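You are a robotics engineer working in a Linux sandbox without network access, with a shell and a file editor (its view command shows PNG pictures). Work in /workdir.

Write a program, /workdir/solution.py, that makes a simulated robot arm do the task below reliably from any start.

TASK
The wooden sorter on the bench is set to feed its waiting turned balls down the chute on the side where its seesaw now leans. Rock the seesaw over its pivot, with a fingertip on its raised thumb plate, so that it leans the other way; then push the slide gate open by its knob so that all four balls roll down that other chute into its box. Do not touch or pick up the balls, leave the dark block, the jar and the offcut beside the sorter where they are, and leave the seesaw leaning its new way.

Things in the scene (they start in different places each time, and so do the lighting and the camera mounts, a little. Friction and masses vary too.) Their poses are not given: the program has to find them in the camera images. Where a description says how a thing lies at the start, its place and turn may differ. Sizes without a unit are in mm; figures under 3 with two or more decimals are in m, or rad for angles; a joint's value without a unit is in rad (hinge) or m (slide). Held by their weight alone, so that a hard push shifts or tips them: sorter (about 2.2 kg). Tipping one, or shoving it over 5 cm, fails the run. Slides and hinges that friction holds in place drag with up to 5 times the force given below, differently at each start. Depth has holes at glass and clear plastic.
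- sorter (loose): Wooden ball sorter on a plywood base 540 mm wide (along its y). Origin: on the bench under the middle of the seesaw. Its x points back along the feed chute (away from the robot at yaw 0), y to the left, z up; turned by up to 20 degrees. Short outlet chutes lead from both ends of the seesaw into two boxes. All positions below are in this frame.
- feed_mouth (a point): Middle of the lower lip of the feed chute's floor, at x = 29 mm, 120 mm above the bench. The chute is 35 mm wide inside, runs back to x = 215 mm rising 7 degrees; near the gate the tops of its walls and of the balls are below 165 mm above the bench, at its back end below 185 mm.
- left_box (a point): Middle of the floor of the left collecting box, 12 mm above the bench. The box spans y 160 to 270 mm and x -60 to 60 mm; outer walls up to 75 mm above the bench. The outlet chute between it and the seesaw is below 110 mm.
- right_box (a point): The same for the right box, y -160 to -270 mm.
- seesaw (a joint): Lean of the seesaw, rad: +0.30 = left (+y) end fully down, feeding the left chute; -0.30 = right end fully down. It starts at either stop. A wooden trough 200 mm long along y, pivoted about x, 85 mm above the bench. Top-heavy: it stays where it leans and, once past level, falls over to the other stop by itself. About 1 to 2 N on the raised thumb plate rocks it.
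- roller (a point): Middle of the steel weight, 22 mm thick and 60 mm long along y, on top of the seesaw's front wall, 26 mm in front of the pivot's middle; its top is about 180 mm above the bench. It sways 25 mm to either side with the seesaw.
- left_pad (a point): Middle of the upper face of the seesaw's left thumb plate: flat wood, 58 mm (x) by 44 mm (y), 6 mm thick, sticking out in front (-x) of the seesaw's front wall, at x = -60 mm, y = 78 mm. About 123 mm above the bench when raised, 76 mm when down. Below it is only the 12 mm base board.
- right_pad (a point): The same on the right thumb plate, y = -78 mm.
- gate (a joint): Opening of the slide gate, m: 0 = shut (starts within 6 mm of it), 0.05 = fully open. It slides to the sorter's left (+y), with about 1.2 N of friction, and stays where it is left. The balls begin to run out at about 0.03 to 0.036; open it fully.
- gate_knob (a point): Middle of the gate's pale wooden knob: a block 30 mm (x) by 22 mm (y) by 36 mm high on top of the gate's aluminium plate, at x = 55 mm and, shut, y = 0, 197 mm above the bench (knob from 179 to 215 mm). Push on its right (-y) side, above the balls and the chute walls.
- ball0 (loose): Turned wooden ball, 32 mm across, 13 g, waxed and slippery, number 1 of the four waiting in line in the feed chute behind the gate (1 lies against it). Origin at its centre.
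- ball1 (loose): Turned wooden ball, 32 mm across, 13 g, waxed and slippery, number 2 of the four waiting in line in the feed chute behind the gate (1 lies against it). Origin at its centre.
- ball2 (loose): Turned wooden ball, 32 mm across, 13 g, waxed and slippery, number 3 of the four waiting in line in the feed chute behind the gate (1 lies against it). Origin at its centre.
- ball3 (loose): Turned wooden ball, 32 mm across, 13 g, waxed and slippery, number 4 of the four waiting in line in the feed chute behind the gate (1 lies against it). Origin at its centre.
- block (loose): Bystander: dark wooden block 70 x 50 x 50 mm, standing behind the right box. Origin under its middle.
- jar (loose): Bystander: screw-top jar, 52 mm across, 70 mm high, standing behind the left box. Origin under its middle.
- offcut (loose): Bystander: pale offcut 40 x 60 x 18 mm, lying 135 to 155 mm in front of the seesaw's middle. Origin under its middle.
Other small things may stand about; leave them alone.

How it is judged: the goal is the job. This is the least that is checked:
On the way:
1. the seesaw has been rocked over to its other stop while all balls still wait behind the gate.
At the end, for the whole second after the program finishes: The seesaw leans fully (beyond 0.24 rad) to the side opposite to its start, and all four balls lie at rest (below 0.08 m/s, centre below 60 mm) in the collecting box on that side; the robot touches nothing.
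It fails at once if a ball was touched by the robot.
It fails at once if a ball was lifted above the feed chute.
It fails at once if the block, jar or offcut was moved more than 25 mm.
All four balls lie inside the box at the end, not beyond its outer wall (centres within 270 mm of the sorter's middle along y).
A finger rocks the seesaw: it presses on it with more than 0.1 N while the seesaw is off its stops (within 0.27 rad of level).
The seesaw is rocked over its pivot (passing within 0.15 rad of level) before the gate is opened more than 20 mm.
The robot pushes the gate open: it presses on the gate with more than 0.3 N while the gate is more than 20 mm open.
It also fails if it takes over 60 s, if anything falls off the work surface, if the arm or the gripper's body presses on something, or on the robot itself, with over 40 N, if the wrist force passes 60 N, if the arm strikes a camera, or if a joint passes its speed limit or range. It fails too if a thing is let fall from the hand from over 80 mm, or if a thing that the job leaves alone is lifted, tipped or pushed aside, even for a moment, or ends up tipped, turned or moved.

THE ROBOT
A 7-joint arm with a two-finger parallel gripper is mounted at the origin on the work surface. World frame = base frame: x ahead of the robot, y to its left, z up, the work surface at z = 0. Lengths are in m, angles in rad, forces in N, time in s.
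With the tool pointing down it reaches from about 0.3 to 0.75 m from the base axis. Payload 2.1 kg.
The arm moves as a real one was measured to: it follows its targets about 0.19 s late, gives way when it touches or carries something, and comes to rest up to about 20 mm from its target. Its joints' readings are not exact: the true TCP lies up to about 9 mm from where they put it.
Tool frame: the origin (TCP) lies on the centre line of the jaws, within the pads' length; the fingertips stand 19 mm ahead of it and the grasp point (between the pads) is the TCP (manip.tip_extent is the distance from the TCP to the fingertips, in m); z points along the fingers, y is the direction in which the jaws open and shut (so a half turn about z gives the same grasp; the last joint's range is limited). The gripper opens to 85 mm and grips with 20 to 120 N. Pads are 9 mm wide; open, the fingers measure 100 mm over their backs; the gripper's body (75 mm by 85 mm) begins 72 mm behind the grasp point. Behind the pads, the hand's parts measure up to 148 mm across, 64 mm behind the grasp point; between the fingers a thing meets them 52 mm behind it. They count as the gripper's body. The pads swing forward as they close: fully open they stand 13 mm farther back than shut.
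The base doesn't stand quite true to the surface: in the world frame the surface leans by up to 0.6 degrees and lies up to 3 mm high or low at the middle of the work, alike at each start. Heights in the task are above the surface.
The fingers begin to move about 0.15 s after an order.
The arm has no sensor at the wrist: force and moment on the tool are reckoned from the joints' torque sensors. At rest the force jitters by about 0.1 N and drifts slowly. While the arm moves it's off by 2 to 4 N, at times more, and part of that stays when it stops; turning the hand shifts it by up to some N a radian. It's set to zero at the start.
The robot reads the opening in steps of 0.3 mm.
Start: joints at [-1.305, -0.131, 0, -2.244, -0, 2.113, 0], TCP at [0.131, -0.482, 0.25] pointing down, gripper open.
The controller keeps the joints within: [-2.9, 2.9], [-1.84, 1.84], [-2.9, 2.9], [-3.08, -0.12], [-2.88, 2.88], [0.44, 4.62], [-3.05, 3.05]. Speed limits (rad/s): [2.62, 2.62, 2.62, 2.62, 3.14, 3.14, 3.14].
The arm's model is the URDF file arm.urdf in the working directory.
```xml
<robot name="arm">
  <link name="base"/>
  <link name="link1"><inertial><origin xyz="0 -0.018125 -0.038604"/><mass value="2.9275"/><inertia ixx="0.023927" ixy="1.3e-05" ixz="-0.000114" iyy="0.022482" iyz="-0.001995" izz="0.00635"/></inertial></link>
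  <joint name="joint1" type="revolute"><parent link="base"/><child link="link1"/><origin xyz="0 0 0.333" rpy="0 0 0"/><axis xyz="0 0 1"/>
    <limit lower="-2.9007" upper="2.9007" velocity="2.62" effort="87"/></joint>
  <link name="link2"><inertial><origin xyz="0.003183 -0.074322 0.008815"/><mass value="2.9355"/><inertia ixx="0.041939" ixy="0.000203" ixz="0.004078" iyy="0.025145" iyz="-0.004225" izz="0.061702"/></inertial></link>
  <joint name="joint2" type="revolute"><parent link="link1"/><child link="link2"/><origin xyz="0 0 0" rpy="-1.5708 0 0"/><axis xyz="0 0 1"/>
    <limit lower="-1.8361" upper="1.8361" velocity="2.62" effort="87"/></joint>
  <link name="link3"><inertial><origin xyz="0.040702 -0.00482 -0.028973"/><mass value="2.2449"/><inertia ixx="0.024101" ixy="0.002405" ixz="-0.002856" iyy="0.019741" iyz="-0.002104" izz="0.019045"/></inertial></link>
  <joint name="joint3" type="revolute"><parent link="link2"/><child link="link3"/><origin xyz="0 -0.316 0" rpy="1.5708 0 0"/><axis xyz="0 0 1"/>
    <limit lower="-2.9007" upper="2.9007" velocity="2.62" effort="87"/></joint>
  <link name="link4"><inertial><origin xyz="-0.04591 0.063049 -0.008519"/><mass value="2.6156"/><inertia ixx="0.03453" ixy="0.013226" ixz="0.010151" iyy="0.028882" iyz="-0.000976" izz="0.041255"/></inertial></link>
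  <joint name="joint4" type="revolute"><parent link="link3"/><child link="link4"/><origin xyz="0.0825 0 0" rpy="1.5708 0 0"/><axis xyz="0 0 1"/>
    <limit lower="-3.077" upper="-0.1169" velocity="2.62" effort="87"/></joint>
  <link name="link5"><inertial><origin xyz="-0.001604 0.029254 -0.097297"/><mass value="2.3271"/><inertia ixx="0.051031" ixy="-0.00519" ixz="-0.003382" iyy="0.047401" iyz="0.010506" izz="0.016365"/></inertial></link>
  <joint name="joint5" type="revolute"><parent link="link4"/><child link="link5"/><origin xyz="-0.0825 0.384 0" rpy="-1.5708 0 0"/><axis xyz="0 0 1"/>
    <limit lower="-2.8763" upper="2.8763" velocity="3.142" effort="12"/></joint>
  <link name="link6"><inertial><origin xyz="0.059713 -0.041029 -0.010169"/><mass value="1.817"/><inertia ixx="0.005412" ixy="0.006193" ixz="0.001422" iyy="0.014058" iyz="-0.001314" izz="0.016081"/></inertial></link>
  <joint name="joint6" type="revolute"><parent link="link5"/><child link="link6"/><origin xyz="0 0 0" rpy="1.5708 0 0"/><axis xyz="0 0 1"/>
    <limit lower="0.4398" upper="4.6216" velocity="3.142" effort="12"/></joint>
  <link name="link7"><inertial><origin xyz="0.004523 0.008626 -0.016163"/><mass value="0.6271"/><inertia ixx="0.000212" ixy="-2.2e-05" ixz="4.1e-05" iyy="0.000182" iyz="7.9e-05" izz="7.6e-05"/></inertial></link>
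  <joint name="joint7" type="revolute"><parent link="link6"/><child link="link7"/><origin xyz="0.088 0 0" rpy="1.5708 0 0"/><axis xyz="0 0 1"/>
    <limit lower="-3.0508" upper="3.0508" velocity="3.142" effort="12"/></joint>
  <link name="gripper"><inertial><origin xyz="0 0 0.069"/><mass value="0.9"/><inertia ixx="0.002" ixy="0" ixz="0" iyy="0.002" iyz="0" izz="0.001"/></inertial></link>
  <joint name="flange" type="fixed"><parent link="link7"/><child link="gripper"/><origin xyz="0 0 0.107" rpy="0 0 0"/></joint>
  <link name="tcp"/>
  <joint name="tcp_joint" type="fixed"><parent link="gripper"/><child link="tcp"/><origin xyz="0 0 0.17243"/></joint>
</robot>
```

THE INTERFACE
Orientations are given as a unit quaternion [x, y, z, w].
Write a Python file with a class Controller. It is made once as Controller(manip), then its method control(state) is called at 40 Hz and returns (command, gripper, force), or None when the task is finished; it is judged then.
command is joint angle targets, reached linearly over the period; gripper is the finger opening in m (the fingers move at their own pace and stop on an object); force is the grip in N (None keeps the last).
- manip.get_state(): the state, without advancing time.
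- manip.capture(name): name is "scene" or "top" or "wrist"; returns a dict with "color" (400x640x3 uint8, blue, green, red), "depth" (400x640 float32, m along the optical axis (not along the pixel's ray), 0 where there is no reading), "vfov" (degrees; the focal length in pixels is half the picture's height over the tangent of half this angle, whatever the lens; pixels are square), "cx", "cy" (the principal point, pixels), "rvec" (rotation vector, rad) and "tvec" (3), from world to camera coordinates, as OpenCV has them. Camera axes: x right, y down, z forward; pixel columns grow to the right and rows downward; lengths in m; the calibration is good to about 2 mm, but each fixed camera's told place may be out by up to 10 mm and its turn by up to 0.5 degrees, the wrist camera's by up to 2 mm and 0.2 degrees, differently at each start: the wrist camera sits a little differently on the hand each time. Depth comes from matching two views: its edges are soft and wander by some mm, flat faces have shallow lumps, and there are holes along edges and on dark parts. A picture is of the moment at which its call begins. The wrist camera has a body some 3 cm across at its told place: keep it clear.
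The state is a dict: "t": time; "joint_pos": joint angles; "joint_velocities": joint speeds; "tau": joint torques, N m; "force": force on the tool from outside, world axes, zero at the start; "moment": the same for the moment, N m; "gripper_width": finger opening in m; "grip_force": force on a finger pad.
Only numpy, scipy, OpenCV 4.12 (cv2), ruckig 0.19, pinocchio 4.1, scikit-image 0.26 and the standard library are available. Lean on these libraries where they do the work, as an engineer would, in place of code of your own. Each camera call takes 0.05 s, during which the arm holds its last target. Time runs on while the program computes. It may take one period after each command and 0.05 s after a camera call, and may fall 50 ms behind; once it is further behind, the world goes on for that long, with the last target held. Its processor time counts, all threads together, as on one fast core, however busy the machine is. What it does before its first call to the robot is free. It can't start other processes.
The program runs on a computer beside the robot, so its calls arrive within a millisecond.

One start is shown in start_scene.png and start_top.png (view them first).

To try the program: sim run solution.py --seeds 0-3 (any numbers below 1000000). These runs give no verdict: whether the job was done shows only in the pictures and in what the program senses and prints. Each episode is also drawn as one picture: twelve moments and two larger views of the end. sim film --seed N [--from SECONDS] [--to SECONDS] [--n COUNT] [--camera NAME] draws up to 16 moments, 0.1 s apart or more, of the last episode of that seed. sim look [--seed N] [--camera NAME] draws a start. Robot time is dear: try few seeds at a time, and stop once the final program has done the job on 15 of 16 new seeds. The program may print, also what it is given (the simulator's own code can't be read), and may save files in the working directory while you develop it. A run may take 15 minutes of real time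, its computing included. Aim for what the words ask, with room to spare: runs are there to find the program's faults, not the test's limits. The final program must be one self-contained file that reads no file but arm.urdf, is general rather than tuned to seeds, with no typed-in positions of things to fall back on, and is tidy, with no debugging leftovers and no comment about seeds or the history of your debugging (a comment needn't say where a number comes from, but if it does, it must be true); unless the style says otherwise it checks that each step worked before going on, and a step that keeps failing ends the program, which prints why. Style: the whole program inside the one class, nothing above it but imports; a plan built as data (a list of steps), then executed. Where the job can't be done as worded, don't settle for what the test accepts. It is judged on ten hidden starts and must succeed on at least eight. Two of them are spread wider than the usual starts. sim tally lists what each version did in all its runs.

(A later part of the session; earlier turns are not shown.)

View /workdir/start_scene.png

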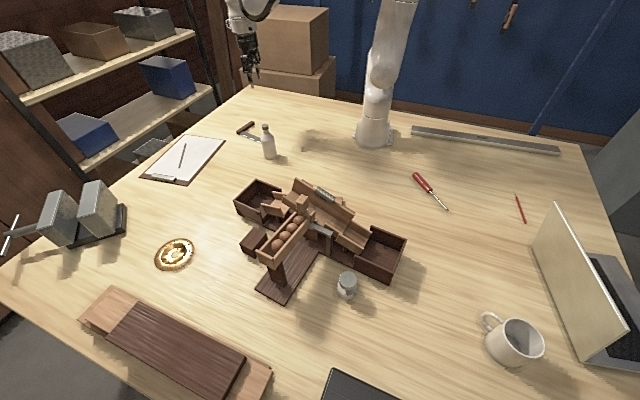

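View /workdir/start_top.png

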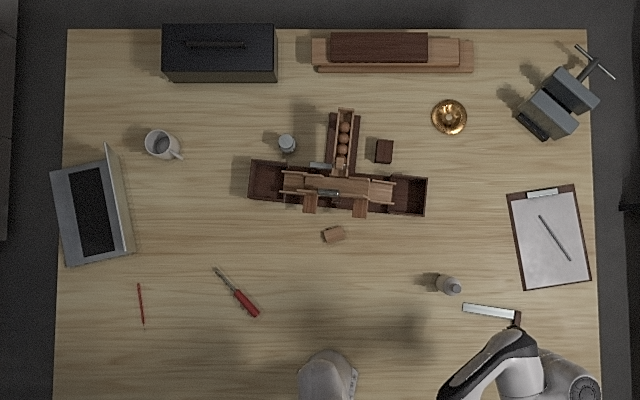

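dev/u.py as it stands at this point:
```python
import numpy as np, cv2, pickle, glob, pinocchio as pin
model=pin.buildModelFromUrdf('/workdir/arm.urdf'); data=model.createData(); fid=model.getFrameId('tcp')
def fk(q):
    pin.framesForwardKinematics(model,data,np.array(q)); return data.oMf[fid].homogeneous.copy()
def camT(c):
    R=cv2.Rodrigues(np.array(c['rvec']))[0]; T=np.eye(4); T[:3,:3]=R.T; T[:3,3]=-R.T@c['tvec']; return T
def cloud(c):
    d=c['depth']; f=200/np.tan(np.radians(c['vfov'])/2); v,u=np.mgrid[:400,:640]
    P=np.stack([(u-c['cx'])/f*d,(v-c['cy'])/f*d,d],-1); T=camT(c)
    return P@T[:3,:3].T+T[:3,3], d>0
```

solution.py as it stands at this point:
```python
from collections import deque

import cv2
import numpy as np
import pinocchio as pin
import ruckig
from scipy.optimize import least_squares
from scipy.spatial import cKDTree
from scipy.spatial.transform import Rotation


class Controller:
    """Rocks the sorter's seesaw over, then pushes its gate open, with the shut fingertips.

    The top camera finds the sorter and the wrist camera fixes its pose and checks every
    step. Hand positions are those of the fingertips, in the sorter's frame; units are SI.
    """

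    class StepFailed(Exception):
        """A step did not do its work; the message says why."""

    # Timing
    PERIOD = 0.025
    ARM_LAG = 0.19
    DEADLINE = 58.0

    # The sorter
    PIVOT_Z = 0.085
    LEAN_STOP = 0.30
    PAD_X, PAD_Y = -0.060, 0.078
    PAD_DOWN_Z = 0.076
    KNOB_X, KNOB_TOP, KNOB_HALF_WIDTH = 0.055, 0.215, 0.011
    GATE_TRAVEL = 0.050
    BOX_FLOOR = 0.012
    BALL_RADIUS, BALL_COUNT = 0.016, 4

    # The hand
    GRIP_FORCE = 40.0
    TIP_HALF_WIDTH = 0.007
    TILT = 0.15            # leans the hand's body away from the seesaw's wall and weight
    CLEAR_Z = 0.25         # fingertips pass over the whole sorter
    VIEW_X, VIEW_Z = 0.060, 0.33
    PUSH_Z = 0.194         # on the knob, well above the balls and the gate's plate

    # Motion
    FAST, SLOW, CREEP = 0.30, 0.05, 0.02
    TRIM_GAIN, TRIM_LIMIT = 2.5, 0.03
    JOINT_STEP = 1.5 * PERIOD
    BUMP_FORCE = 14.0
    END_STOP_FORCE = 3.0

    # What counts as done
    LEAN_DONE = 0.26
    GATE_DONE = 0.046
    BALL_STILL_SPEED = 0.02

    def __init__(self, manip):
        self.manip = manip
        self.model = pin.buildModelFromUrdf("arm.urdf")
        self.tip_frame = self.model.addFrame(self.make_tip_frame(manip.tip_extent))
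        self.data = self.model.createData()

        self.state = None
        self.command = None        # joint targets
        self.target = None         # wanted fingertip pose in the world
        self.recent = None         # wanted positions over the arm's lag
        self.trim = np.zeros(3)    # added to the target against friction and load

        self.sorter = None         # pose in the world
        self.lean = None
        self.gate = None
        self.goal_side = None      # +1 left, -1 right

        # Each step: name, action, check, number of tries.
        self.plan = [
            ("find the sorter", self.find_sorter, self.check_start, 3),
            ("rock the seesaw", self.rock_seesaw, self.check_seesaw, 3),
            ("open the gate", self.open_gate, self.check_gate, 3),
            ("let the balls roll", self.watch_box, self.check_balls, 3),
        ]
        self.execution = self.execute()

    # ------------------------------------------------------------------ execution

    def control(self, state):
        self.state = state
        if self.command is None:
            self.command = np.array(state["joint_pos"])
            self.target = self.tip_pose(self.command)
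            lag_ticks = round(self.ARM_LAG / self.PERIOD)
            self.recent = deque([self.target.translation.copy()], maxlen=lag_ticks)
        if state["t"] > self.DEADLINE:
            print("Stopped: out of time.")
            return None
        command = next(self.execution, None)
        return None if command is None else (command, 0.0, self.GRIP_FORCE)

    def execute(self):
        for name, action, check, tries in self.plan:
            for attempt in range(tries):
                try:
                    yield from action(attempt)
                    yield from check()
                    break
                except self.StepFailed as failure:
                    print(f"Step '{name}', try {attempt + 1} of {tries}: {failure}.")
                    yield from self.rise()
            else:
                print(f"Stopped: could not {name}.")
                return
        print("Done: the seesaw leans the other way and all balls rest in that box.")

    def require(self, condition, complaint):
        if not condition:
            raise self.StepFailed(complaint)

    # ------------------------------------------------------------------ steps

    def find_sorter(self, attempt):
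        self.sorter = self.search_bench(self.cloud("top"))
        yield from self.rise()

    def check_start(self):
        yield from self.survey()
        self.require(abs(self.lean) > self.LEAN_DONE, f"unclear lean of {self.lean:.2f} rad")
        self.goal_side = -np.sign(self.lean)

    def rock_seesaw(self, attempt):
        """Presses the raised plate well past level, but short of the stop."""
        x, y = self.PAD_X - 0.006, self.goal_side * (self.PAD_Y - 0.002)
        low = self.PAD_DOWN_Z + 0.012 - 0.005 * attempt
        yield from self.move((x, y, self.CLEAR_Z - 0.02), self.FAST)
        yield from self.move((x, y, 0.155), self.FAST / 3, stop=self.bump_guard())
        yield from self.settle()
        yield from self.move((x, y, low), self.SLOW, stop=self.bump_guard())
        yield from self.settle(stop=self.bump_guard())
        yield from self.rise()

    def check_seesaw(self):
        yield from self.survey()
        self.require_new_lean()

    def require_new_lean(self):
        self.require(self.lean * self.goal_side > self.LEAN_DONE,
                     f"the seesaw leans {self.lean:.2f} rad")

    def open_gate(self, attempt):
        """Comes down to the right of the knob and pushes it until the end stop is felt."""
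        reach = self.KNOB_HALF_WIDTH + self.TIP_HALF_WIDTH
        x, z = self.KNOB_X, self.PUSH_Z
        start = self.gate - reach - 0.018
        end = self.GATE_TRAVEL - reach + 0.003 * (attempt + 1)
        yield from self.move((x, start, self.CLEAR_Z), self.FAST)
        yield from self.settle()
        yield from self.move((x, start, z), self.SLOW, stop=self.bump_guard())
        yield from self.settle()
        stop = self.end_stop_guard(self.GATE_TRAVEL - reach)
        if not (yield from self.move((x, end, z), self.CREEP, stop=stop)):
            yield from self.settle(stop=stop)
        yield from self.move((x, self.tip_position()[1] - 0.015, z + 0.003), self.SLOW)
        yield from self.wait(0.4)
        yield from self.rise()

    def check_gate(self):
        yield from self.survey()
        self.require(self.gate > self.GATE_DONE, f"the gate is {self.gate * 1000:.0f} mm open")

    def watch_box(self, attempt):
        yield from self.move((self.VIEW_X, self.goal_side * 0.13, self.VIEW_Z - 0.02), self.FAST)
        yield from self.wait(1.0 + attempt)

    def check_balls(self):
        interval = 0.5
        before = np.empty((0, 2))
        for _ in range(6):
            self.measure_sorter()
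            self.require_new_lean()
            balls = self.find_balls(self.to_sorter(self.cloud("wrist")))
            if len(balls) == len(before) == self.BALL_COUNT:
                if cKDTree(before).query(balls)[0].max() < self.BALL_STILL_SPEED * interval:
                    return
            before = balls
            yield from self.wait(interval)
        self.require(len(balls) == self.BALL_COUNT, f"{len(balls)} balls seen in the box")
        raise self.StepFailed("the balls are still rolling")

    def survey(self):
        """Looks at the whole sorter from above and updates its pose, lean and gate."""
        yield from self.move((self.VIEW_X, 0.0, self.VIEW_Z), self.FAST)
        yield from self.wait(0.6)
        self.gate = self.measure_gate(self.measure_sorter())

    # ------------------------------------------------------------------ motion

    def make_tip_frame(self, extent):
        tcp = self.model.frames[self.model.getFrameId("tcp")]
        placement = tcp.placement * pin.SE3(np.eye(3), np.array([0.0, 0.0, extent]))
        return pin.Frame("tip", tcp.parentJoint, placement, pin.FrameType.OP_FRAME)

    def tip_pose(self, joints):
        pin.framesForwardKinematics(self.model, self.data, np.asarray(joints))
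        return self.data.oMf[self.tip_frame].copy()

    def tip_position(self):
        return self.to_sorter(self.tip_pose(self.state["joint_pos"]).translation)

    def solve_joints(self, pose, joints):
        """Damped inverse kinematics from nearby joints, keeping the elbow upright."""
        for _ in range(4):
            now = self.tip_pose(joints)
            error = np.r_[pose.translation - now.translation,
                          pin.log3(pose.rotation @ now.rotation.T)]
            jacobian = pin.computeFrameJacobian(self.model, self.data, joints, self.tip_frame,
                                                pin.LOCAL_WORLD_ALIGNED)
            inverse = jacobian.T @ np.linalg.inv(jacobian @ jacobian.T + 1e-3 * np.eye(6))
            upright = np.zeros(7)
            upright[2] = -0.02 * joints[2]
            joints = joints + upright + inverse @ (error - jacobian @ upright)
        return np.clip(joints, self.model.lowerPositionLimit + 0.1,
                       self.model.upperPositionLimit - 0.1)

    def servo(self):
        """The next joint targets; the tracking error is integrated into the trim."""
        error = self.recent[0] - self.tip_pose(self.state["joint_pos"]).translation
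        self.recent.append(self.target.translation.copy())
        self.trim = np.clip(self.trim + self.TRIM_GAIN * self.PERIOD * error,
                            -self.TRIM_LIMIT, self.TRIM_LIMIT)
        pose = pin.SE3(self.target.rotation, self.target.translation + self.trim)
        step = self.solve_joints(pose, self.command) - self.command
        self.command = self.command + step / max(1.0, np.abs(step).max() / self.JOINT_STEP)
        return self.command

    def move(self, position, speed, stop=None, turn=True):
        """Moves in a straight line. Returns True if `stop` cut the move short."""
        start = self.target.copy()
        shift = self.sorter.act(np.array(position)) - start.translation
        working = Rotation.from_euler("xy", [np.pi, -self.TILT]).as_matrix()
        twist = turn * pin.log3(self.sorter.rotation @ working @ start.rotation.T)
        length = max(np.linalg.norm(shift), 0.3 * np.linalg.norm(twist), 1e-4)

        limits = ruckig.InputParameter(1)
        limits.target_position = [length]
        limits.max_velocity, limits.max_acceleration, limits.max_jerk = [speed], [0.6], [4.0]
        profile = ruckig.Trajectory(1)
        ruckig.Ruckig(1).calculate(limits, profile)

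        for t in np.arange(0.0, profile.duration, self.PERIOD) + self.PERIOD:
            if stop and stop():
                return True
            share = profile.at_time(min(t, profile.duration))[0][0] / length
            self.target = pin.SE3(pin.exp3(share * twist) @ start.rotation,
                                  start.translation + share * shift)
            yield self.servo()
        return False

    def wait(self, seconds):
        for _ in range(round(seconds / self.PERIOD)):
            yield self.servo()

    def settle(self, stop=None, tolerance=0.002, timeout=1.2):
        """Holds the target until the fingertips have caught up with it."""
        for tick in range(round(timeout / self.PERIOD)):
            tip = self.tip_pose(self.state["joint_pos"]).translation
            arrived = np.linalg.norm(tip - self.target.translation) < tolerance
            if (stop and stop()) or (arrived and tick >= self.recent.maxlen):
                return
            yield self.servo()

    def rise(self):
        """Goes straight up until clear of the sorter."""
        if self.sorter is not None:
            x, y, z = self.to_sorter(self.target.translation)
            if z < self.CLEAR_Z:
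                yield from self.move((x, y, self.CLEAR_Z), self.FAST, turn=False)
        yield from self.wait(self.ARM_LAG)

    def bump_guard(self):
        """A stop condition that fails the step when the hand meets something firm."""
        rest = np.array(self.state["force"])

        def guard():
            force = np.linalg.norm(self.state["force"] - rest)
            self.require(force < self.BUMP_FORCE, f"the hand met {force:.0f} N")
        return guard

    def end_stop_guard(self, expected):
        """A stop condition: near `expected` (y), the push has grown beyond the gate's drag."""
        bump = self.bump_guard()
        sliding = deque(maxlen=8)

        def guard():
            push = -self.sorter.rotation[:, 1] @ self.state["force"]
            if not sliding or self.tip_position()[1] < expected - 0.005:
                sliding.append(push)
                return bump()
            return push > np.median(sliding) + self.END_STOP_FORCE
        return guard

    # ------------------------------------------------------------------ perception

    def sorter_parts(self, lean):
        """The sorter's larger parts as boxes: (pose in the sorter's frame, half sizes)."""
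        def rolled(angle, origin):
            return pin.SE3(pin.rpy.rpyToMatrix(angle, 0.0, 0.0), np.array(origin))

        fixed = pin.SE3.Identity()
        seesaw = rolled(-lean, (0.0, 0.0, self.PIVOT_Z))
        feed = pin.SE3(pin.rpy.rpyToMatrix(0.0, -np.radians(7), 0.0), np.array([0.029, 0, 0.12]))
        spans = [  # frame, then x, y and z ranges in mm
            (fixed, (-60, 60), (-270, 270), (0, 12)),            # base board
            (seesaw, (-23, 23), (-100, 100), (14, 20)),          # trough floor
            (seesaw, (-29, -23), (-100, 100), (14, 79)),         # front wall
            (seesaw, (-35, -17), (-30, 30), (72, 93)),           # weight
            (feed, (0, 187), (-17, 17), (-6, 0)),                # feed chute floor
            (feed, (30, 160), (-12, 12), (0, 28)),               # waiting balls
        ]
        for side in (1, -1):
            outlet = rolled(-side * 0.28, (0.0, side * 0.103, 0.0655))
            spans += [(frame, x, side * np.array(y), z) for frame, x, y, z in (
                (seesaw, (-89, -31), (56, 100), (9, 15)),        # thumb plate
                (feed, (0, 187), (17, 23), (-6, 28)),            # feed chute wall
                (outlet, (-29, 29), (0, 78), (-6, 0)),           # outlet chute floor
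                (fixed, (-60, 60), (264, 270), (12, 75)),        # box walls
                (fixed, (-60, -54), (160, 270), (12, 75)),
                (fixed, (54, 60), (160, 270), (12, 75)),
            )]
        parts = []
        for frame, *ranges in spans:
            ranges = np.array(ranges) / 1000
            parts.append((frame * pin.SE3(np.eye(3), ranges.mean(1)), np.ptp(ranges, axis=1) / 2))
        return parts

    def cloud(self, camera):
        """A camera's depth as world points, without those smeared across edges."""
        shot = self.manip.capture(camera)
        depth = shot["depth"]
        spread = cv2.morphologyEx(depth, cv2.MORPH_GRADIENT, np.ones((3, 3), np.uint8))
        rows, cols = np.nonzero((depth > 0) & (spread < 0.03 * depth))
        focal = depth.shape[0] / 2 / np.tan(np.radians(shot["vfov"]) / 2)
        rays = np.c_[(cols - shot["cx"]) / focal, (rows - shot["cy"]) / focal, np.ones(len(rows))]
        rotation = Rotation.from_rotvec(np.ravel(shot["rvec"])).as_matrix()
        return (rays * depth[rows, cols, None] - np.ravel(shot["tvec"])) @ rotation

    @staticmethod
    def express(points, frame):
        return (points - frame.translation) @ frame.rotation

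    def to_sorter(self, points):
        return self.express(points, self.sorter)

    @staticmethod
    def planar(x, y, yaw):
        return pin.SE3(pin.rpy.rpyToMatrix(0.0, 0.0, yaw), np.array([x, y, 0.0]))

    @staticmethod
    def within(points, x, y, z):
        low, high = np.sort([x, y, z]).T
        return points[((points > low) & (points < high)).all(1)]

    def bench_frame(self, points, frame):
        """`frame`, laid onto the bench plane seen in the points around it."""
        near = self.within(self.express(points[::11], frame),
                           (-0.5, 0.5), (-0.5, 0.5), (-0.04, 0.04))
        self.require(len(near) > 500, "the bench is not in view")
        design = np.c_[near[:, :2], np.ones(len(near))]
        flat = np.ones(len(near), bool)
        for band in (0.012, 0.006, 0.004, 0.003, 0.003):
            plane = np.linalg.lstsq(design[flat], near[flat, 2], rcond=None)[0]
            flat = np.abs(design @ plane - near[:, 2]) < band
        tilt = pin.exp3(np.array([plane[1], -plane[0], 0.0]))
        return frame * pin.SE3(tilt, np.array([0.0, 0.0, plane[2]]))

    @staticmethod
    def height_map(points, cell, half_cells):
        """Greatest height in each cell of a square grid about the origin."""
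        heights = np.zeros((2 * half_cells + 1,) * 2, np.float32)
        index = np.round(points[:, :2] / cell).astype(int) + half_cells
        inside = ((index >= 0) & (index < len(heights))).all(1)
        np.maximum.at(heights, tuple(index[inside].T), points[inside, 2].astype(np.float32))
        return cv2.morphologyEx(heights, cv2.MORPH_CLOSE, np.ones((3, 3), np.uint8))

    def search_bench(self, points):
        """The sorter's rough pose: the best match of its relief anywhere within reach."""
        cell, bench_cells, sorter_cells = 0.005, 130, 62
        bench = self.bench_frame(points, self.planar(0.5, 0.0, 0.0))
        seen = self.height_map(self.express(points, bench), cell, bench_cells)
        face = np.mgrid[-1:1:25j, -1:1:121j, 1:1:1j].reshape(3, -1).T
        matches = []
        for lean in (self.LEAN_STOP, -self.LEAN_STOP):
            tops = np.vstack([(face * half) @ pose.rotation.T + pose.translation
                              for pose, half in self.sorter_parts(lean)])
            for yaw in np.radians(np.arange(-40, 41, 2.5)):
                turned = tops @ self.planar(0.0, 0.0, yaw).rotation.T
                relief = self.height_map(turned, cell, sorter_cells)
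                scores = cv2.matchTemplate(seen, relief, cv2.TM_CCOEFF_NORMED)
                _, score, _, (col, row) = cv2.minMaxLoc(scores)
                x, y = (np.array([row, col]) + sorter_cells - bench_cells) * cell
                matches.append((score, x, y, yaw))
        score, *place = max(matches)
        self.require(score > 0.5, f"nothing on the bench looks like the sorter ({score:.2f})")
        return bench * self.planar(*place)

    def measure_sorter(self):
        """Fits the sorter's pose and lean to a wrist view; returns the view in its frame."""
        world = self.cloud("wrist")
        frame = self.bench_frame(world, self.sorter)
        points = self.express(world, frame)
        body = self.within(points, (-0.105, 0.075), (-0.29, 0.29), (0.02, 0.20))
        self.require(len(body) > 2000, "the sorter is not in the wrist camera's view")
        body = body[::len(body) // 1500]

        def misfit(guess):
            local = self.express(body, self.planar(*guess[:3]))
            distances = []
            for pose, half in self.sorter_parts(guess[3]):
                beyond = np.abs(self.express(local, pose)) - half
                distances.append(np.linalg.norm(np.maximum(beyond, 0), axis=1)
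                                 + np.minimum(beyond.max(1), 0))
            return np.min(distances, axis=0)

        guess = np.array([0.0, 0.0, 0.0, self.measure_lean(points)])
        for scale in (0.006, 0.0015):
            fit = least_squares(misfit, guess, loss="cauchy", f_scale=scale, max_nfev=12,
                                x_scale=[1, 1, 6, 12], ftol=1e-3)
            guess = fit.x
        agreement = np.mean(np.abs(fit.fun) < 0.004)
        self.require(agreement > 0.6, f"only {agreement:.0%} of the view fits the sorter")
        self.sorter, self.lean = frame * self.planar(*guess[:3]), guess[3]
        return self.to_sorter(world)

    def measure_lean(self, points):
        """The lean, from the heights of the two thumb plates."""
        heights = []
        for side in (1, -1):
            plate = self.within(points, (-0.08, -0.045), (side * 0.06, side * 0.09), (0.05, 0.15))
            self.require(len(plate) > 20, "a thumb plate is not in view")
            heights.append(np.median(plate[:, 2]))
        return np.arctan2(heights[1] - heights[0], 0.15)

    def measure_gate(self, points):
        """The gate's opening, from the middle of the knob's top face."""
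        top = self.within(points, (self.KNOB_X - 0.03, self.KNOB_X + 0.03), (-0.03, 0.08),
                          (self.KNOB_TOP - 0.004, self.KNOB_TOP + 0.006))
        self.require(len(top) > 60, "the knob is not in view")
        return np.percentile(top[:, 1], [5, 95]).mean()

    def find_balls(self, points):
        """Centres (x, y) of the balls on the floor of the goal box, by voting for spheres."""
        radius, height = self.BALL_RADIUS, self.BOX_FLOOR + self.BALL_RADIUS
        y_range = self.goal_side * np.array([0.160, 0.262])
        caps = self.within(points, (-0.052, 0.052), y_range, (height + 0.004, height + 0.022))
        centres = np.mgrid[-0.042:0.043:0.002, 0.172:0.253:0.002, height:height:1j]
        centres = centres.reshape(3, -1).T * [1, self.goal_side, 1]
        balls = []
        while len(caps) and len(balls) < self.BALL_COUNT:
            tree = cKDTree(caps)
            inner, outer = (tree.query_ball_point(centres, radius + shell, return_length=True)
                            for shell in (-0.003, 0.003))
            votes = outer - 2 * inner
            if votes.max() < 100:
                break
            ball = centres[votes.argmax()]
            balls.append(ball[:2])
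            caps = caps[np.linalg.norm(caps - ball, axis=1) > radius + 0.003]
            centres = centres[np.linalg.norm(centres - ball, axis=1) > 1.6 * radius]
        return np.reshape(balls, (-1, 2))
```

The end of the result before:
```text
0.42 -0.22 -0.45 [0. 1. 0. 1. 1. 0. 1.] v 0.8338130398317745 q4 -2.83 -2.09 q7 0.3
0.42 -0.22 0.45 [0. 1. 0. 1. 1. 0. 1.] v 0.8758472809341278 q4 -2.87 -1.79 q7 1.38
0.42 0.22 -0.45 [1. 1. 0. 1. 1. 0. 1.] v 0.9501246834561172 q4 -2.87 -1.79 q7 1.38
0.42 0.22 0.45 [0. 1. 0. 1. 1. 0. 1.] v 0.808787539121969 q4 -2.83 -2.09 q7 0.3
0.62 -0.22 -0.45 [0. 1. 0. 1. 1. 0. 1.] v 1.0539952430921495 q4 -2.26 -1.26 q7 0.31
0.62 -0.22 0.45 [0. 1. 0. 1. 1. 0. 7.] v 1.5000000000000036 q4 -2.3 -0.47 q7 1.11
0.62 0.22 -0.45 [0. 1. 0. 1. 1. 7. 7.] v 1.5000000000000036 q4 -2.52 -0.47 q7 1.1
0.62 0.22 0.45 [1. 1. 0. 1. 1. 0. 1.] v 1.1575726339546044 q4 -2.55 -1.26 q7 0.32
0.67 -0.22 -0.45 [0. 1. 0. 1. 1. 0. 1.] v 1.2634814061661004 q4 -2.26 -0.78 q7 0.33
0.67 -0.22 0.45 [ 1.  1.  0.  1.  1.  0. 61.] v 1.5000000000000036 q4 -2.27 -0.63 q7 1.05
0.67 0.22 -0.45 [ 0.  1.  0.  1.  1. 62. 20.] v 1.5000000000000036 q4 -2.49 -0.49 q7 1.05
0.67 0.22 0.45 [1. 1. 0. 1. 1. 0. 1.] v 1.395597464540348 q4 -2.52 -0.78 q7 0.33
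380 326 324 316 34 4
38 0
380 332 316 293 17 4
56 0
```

```bash
cd /workdir; python3 - <<'E'
s=open('solution.py').read()
s=s.replace("self.goal_side * 0.13","self.goal_side * 0.10")
s=s.replace('''        self.command = None        # joint targets
''','''        self.home = None           # where the fingertips start, out of the top camera's way
        self.command = None        # joint targets
''')
s=s.replace('''            lag_ticks = round(self.ARM_LAG / self.PERIOD)
            self.recent = deque([self.target.translation.copy()], maxlen=lag_ticks)
''','''            self.home = self.target.translation.copy()
            self.recent = deque([self.home], maxlen=round(self.ARM_LAG / self.PERIOD))
''')
s=s.replace('''    def find_sorter(self, attempt):
''','''    def find_sorter(self, attempt):
        if self.sorter is not None:
            x, y, _ = self.to_sorter(self.home)
            yield from self.move((x, y, self.VIEW_Z), self.FAST, turn=False)
''')
s=s.replace('''        print("Done: the seesaw leans the other way and all balls rest in that box.")
''','''        side = "left" if self.goal_side > 0 else "right"
        print(f"Done: seesaw at {self.lean:+.2f} rad, gate {self.gate * 1000:.0f} mm open, "
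              f"all balls at rest in the {side} box.")
''')
open('solution.py','w').write(s)
f=s.replace("0.012 - 0.005 * attempt","(0.012 if attempt else 0.040)").replace("+ 0.003 * (attempt + 1)","+ (0.003 if attempt else -0.025)")
f=f.replace("        self.goal_side = -np.sign(self.lean)","        self.n = getattr(self,'n',0)+1; self.require(self.n>1,'injected')\n        self.goal_side = -np.sign(self.lean)")
open('dev/faults.py','w').write(f+open('dev/tail.py').read())
E
sim run dev/faults.py --seeds 2
```

```text
seed 2: ran (3.06 s, 0.86 s of it while the program computed)
  peaks (forces smoothed over 0.04 s; joint_speed as a share of its limit): {'wrist_N': 0.2, 'joint_speed': 0.0}
  printed:
    Step 'find the sorter', try 1 of 3: nothing on the bench looks like the sorter (0.47).
    Step 'find the sorter', try 2 of 3: nothing on the bench looks like the sorter (0.47).
    Step 'find the sorter', try 3 of 3: nothing on the bench looks like the sorter (0.47).
    Stopped: could not find the sorter.
    /workdir/dev/log_17992241321.pkl
seed 2 drawn, picture: /workdir/pics/film_5_2.png
1 run
```

```bash
cd /workdir; cat > dev/e.py <<'E'
import sys,os; sys.path.insert(0,'/workdir'); sys.path.insert(0,'/workdir/dev'); os.chdir('/workdir')
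from u import *
from solution import Controller
class M:
    tip_extent=.019
    def capture(s,n): return s.c[n]
ims=[]
for c in (pickle.load(open('dev/log_17992241321.pkl','rb'))[1][0],pickle.load(open('dev/p1.pkl','rb'))[0][0]):
    m=M(); m.c=c; C=Controller(m); C.require=lambda c,t:print(t)
    P=C.cloud('top'); S=C.search_bench(P); print(S.translation,pin.rpy.matrixToRpy(S.rotation))
    H=C.height_map(C.express(P,C.bench_frame(P,C.planar(.5,0,0))),.005,130)[::-1,::-1]
    ims.append(cv2.resize(cv2.applyColorMap(np.clip(H/0.3*255,0,255).astype(np.uint8),cv2.COLORMAP_TURBO),None,fx=3,fy=3,interpolation=0))
cv2.imwrite('dev/a.png',np.hstack(ims))
E
python3 dev/e.py
```

View /workdir/dev/a.png

```text
the bench is not in view
nothing on the bench looks like the sorter (0.47)
[ 0.18500088 -0.33999967  0.00851062] [-0.00115946  0.00178808 -0.21816719]
the bench is not in view
the bench is not in view
nothing on the bench looks like the sorter (0.78)
[0.57499857 0.01999909 0.00894708] [-0.00538135  0.00411234 -0.34907692]
the bench is not in view
```

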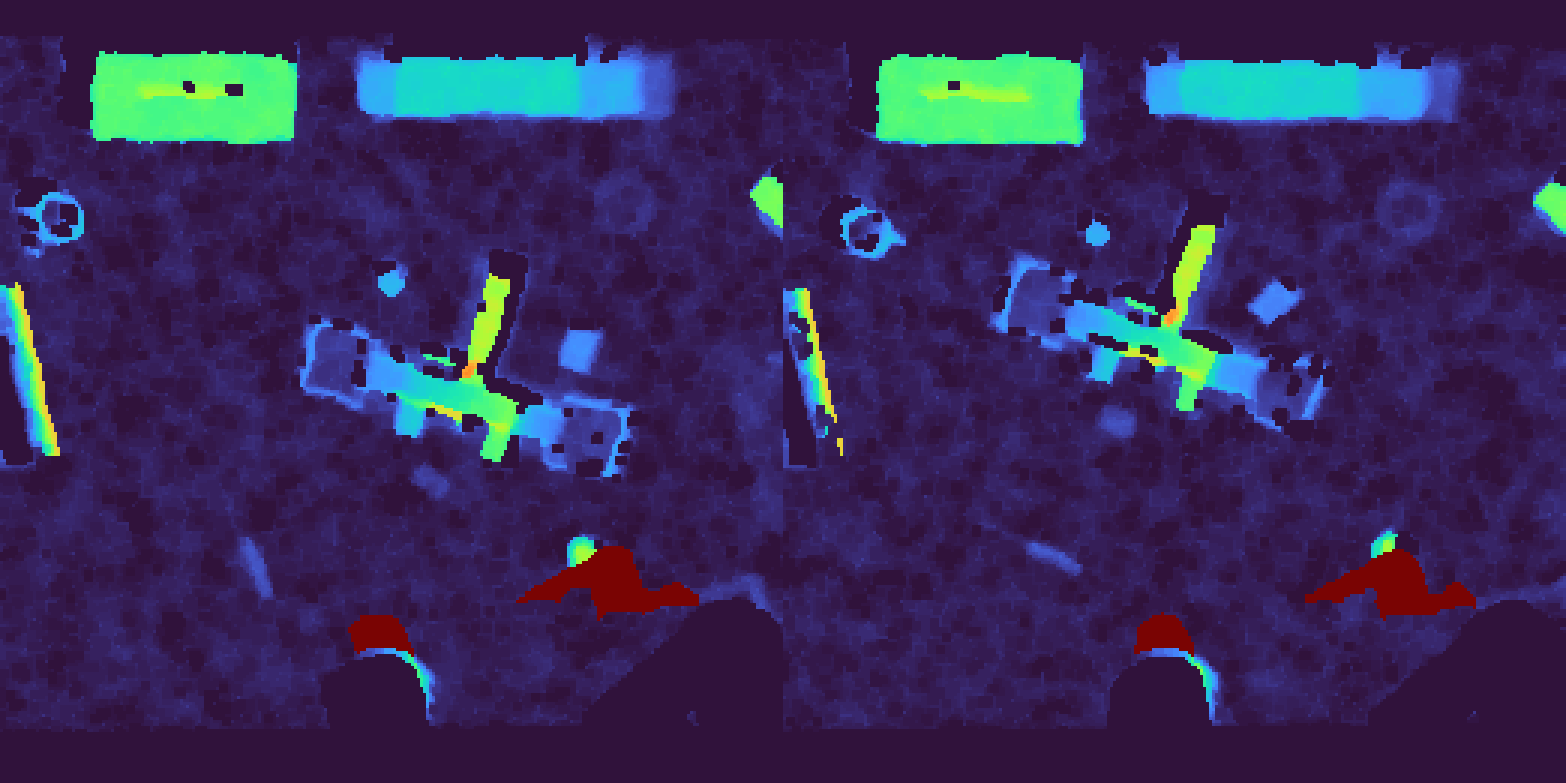

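```bash
cd /workdir; python3 - <<'E'
s=open('solution.py').read()
s=s.replace('''        seen = self.height_map(self.express(points, bench), cell, bench_cells)
''','''        points = self.express(points, bench)
        seen = self.height_map(points[points[:, 2] < self.CLEAR_Z], cell, bench_cells)
        margin = cv2.getStructuringElement(cv2.MORPH_ELLIPSE, (15, 15))
''')
s=s.replace('''                scores = cv2.matchTemplate(seen, relief, cv2.TM_CCOEFF_NORMED)
                _, score, _, (col, row) = cv2.minMaxLoc(scores)
''','''                outline = cv2.dilate((relief > 0).astype(np.float32), margin)
                errors = cv2.matchTemplate(seen, relief, cv2.TM_SQDIFF, mask=outline)
                error, _, (col, row), _ = cv2.minMaxLoc(errors)
                score = 1 - error / np.sum(relief ** 2)
''')
open('solution.py','w').write(s)
E
cat > dev/e.py <<'E'
import sys,os,time; sys.path.insert(0,'/workdir'); sys.path.insert(0,'/workdir/dev'); os.chdir('/workdir')
from u import *
from solution import Controller
class M:
    tip_extent=.019
    def capture(s,n): return s.c[n]
for c in (pickle.load(open('dev/log_17992241321.pkl','rb'))[1][0],pickle.load(open('dev/p1.pkl','rb'))[0][0]):
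    m=M(); m.c=c; C=Controller(m); C.require=lambda c,t:print(t[-6:]) if '(' in t else 0
    P=C.cloud('top'); t=time.process_time(); S=C.search_bench(P); print(time.process_time()-t,S.translation,pin.rpy.matrixToRpy(S.rotation))
    L=C.express(P,S); keep=~((abs(L[:,1])<.3)&(L[:,0]>-.1)&(L[:,0]<.24)); S2=C.search_bench(P[keep]); print('without sorter',S2.translation)
    # sorter cut out and pasted at extreme places
    for x,y,yaw in((.42,-.22,.45),(.42,-.22,-.45),(.67,.22,.45),(.67,.2,-.45),(.67,-.2,.45),(.42,.22,-.45)):
        T=C.planar(x,y,yaw); T.translation=T.translation+[0,0,S.translation[2]]; Q=L[~keep]@T.rotation.T+T.translation
        S2=C.search_bench(np.vstack([P[keep],Q])); print('   ',(S2.translation-T.translation).round(3),round(pin.rpy.matrixToRpy(S2.rotation)[2]-yaw,3))
E
python3 dev/e.py
```

```text
(0.72)
0.80678937 [ 0.49000011 -0.11999996  0.00773775] [-0.00131089  0.00168022 -0.30543372]
(0.19)
without sorter [ 0.8399994  -0.28500013  0.00704187]
(0.72)
    [-0.005 -0.005  0.   ] 0.03
(0.72)
    [-0.005  0.     0.   ] 0.014
(0.73)
    [-0.    -0.005 -0.   ] 0.03
(0.73)
    [-0.005 -0.    -0.   ] 0.014
(0.73)
    [-0.    -0.005 -0.   ] 0.03
(0.73)
    [-0.005  0.     0.   ] 0.014
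(0.69)
0.7850580069999991 [0.57499857 0.01999909 0.00894708] [-0.00538135  0.00411234 -0.34907692]
(0.17)
without sorter [ 0.83499731 -0.28000168  0.00832565]
(0.70)
    [0.    0.    0.002] -0.014
(0.68)
    [-0.005 -0.005  0.002] 0.014
(0.69)
    [-0.    -0.    -0.001] -0.014
(0.69)
    [-0.    -0.    -0.001] -0.03
(0.70)
    [-0. -0.  0.] -0.014
(0.70)
    [-0. -0.  0.] -0.03
```

```bash
cd /workdir; sed -i 's/score > 0.5/score > 0.4/' solution.py; python3 - <<'E'
s=open('solution.py').read()
f=s.replace("0.012 - 0.005 * attempt","(0.012 if attempt else 0.040)").replace("+ 0.003 * (attempt + 1)","+ (0.003 if attempt else -0.025)")
f=f.replace("        self.goal_side = -np.sign(self.lean)","        self.n = getattr(self,'n',0)+1; self.require(self.n>1,'injected')\n        self.goal_side = -np.sign(self.lean)")
open('dev/faults.py','w').write(f+open('dev/tail.py').read())
E
sim run dev/faults.py --seeds 2
```

```text
seed 2: ran (59.48 s, 1.65 s of it while the program computed)
  peaks (forces smoothed over 0.04 s; joint_speed as a share of its limit): {'wrist_N': 6.24, 'joint_speed': 0.35}
  printed:
    t 4.5 [ 0.4896 -0.1319  0.0061] yaw -0.300 lean 0.301
       gate 0.0050
    Step 'find the sorter', try 1 of 3: injected.
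    t 11.1 [ 0.4897 -0.132   0.0061] yaw -0.300 lean 0.299
       gate 0.0047
    t 20.2 [ 0.4903 -0.132   0.0064] yaw -0.298 lean 0.300
       gate 0.0042
    Step 'rock the seesaw', try 1 of 3: the seesaw leans 0.30 rad.
    t 30.1 [ 0.4901 -0.1319  0.0063] yaw -0.302 lean -0.299
       gate 0.0048
    t 39.1 [ 0.49   -0.1317  0.0065] yaw -0.299 lean -0.300
       gate 0.0242
    Step 'open the gate', try 1 of 3: the gate is 24 mm open.
    t 51.2 [ 0.4936 -0.1149  0.0063] yaw -0.289 lean -0.300
       gate 0.0341
    Step 'open the gate', try 2 of 3: the gate is 34 mm open.
    Stopped: out of time.
    /workdir/dev/log_17992242462.pkl
seed 2 drawn, picture: /workdir/pics/film_6_2.png
1 run
```

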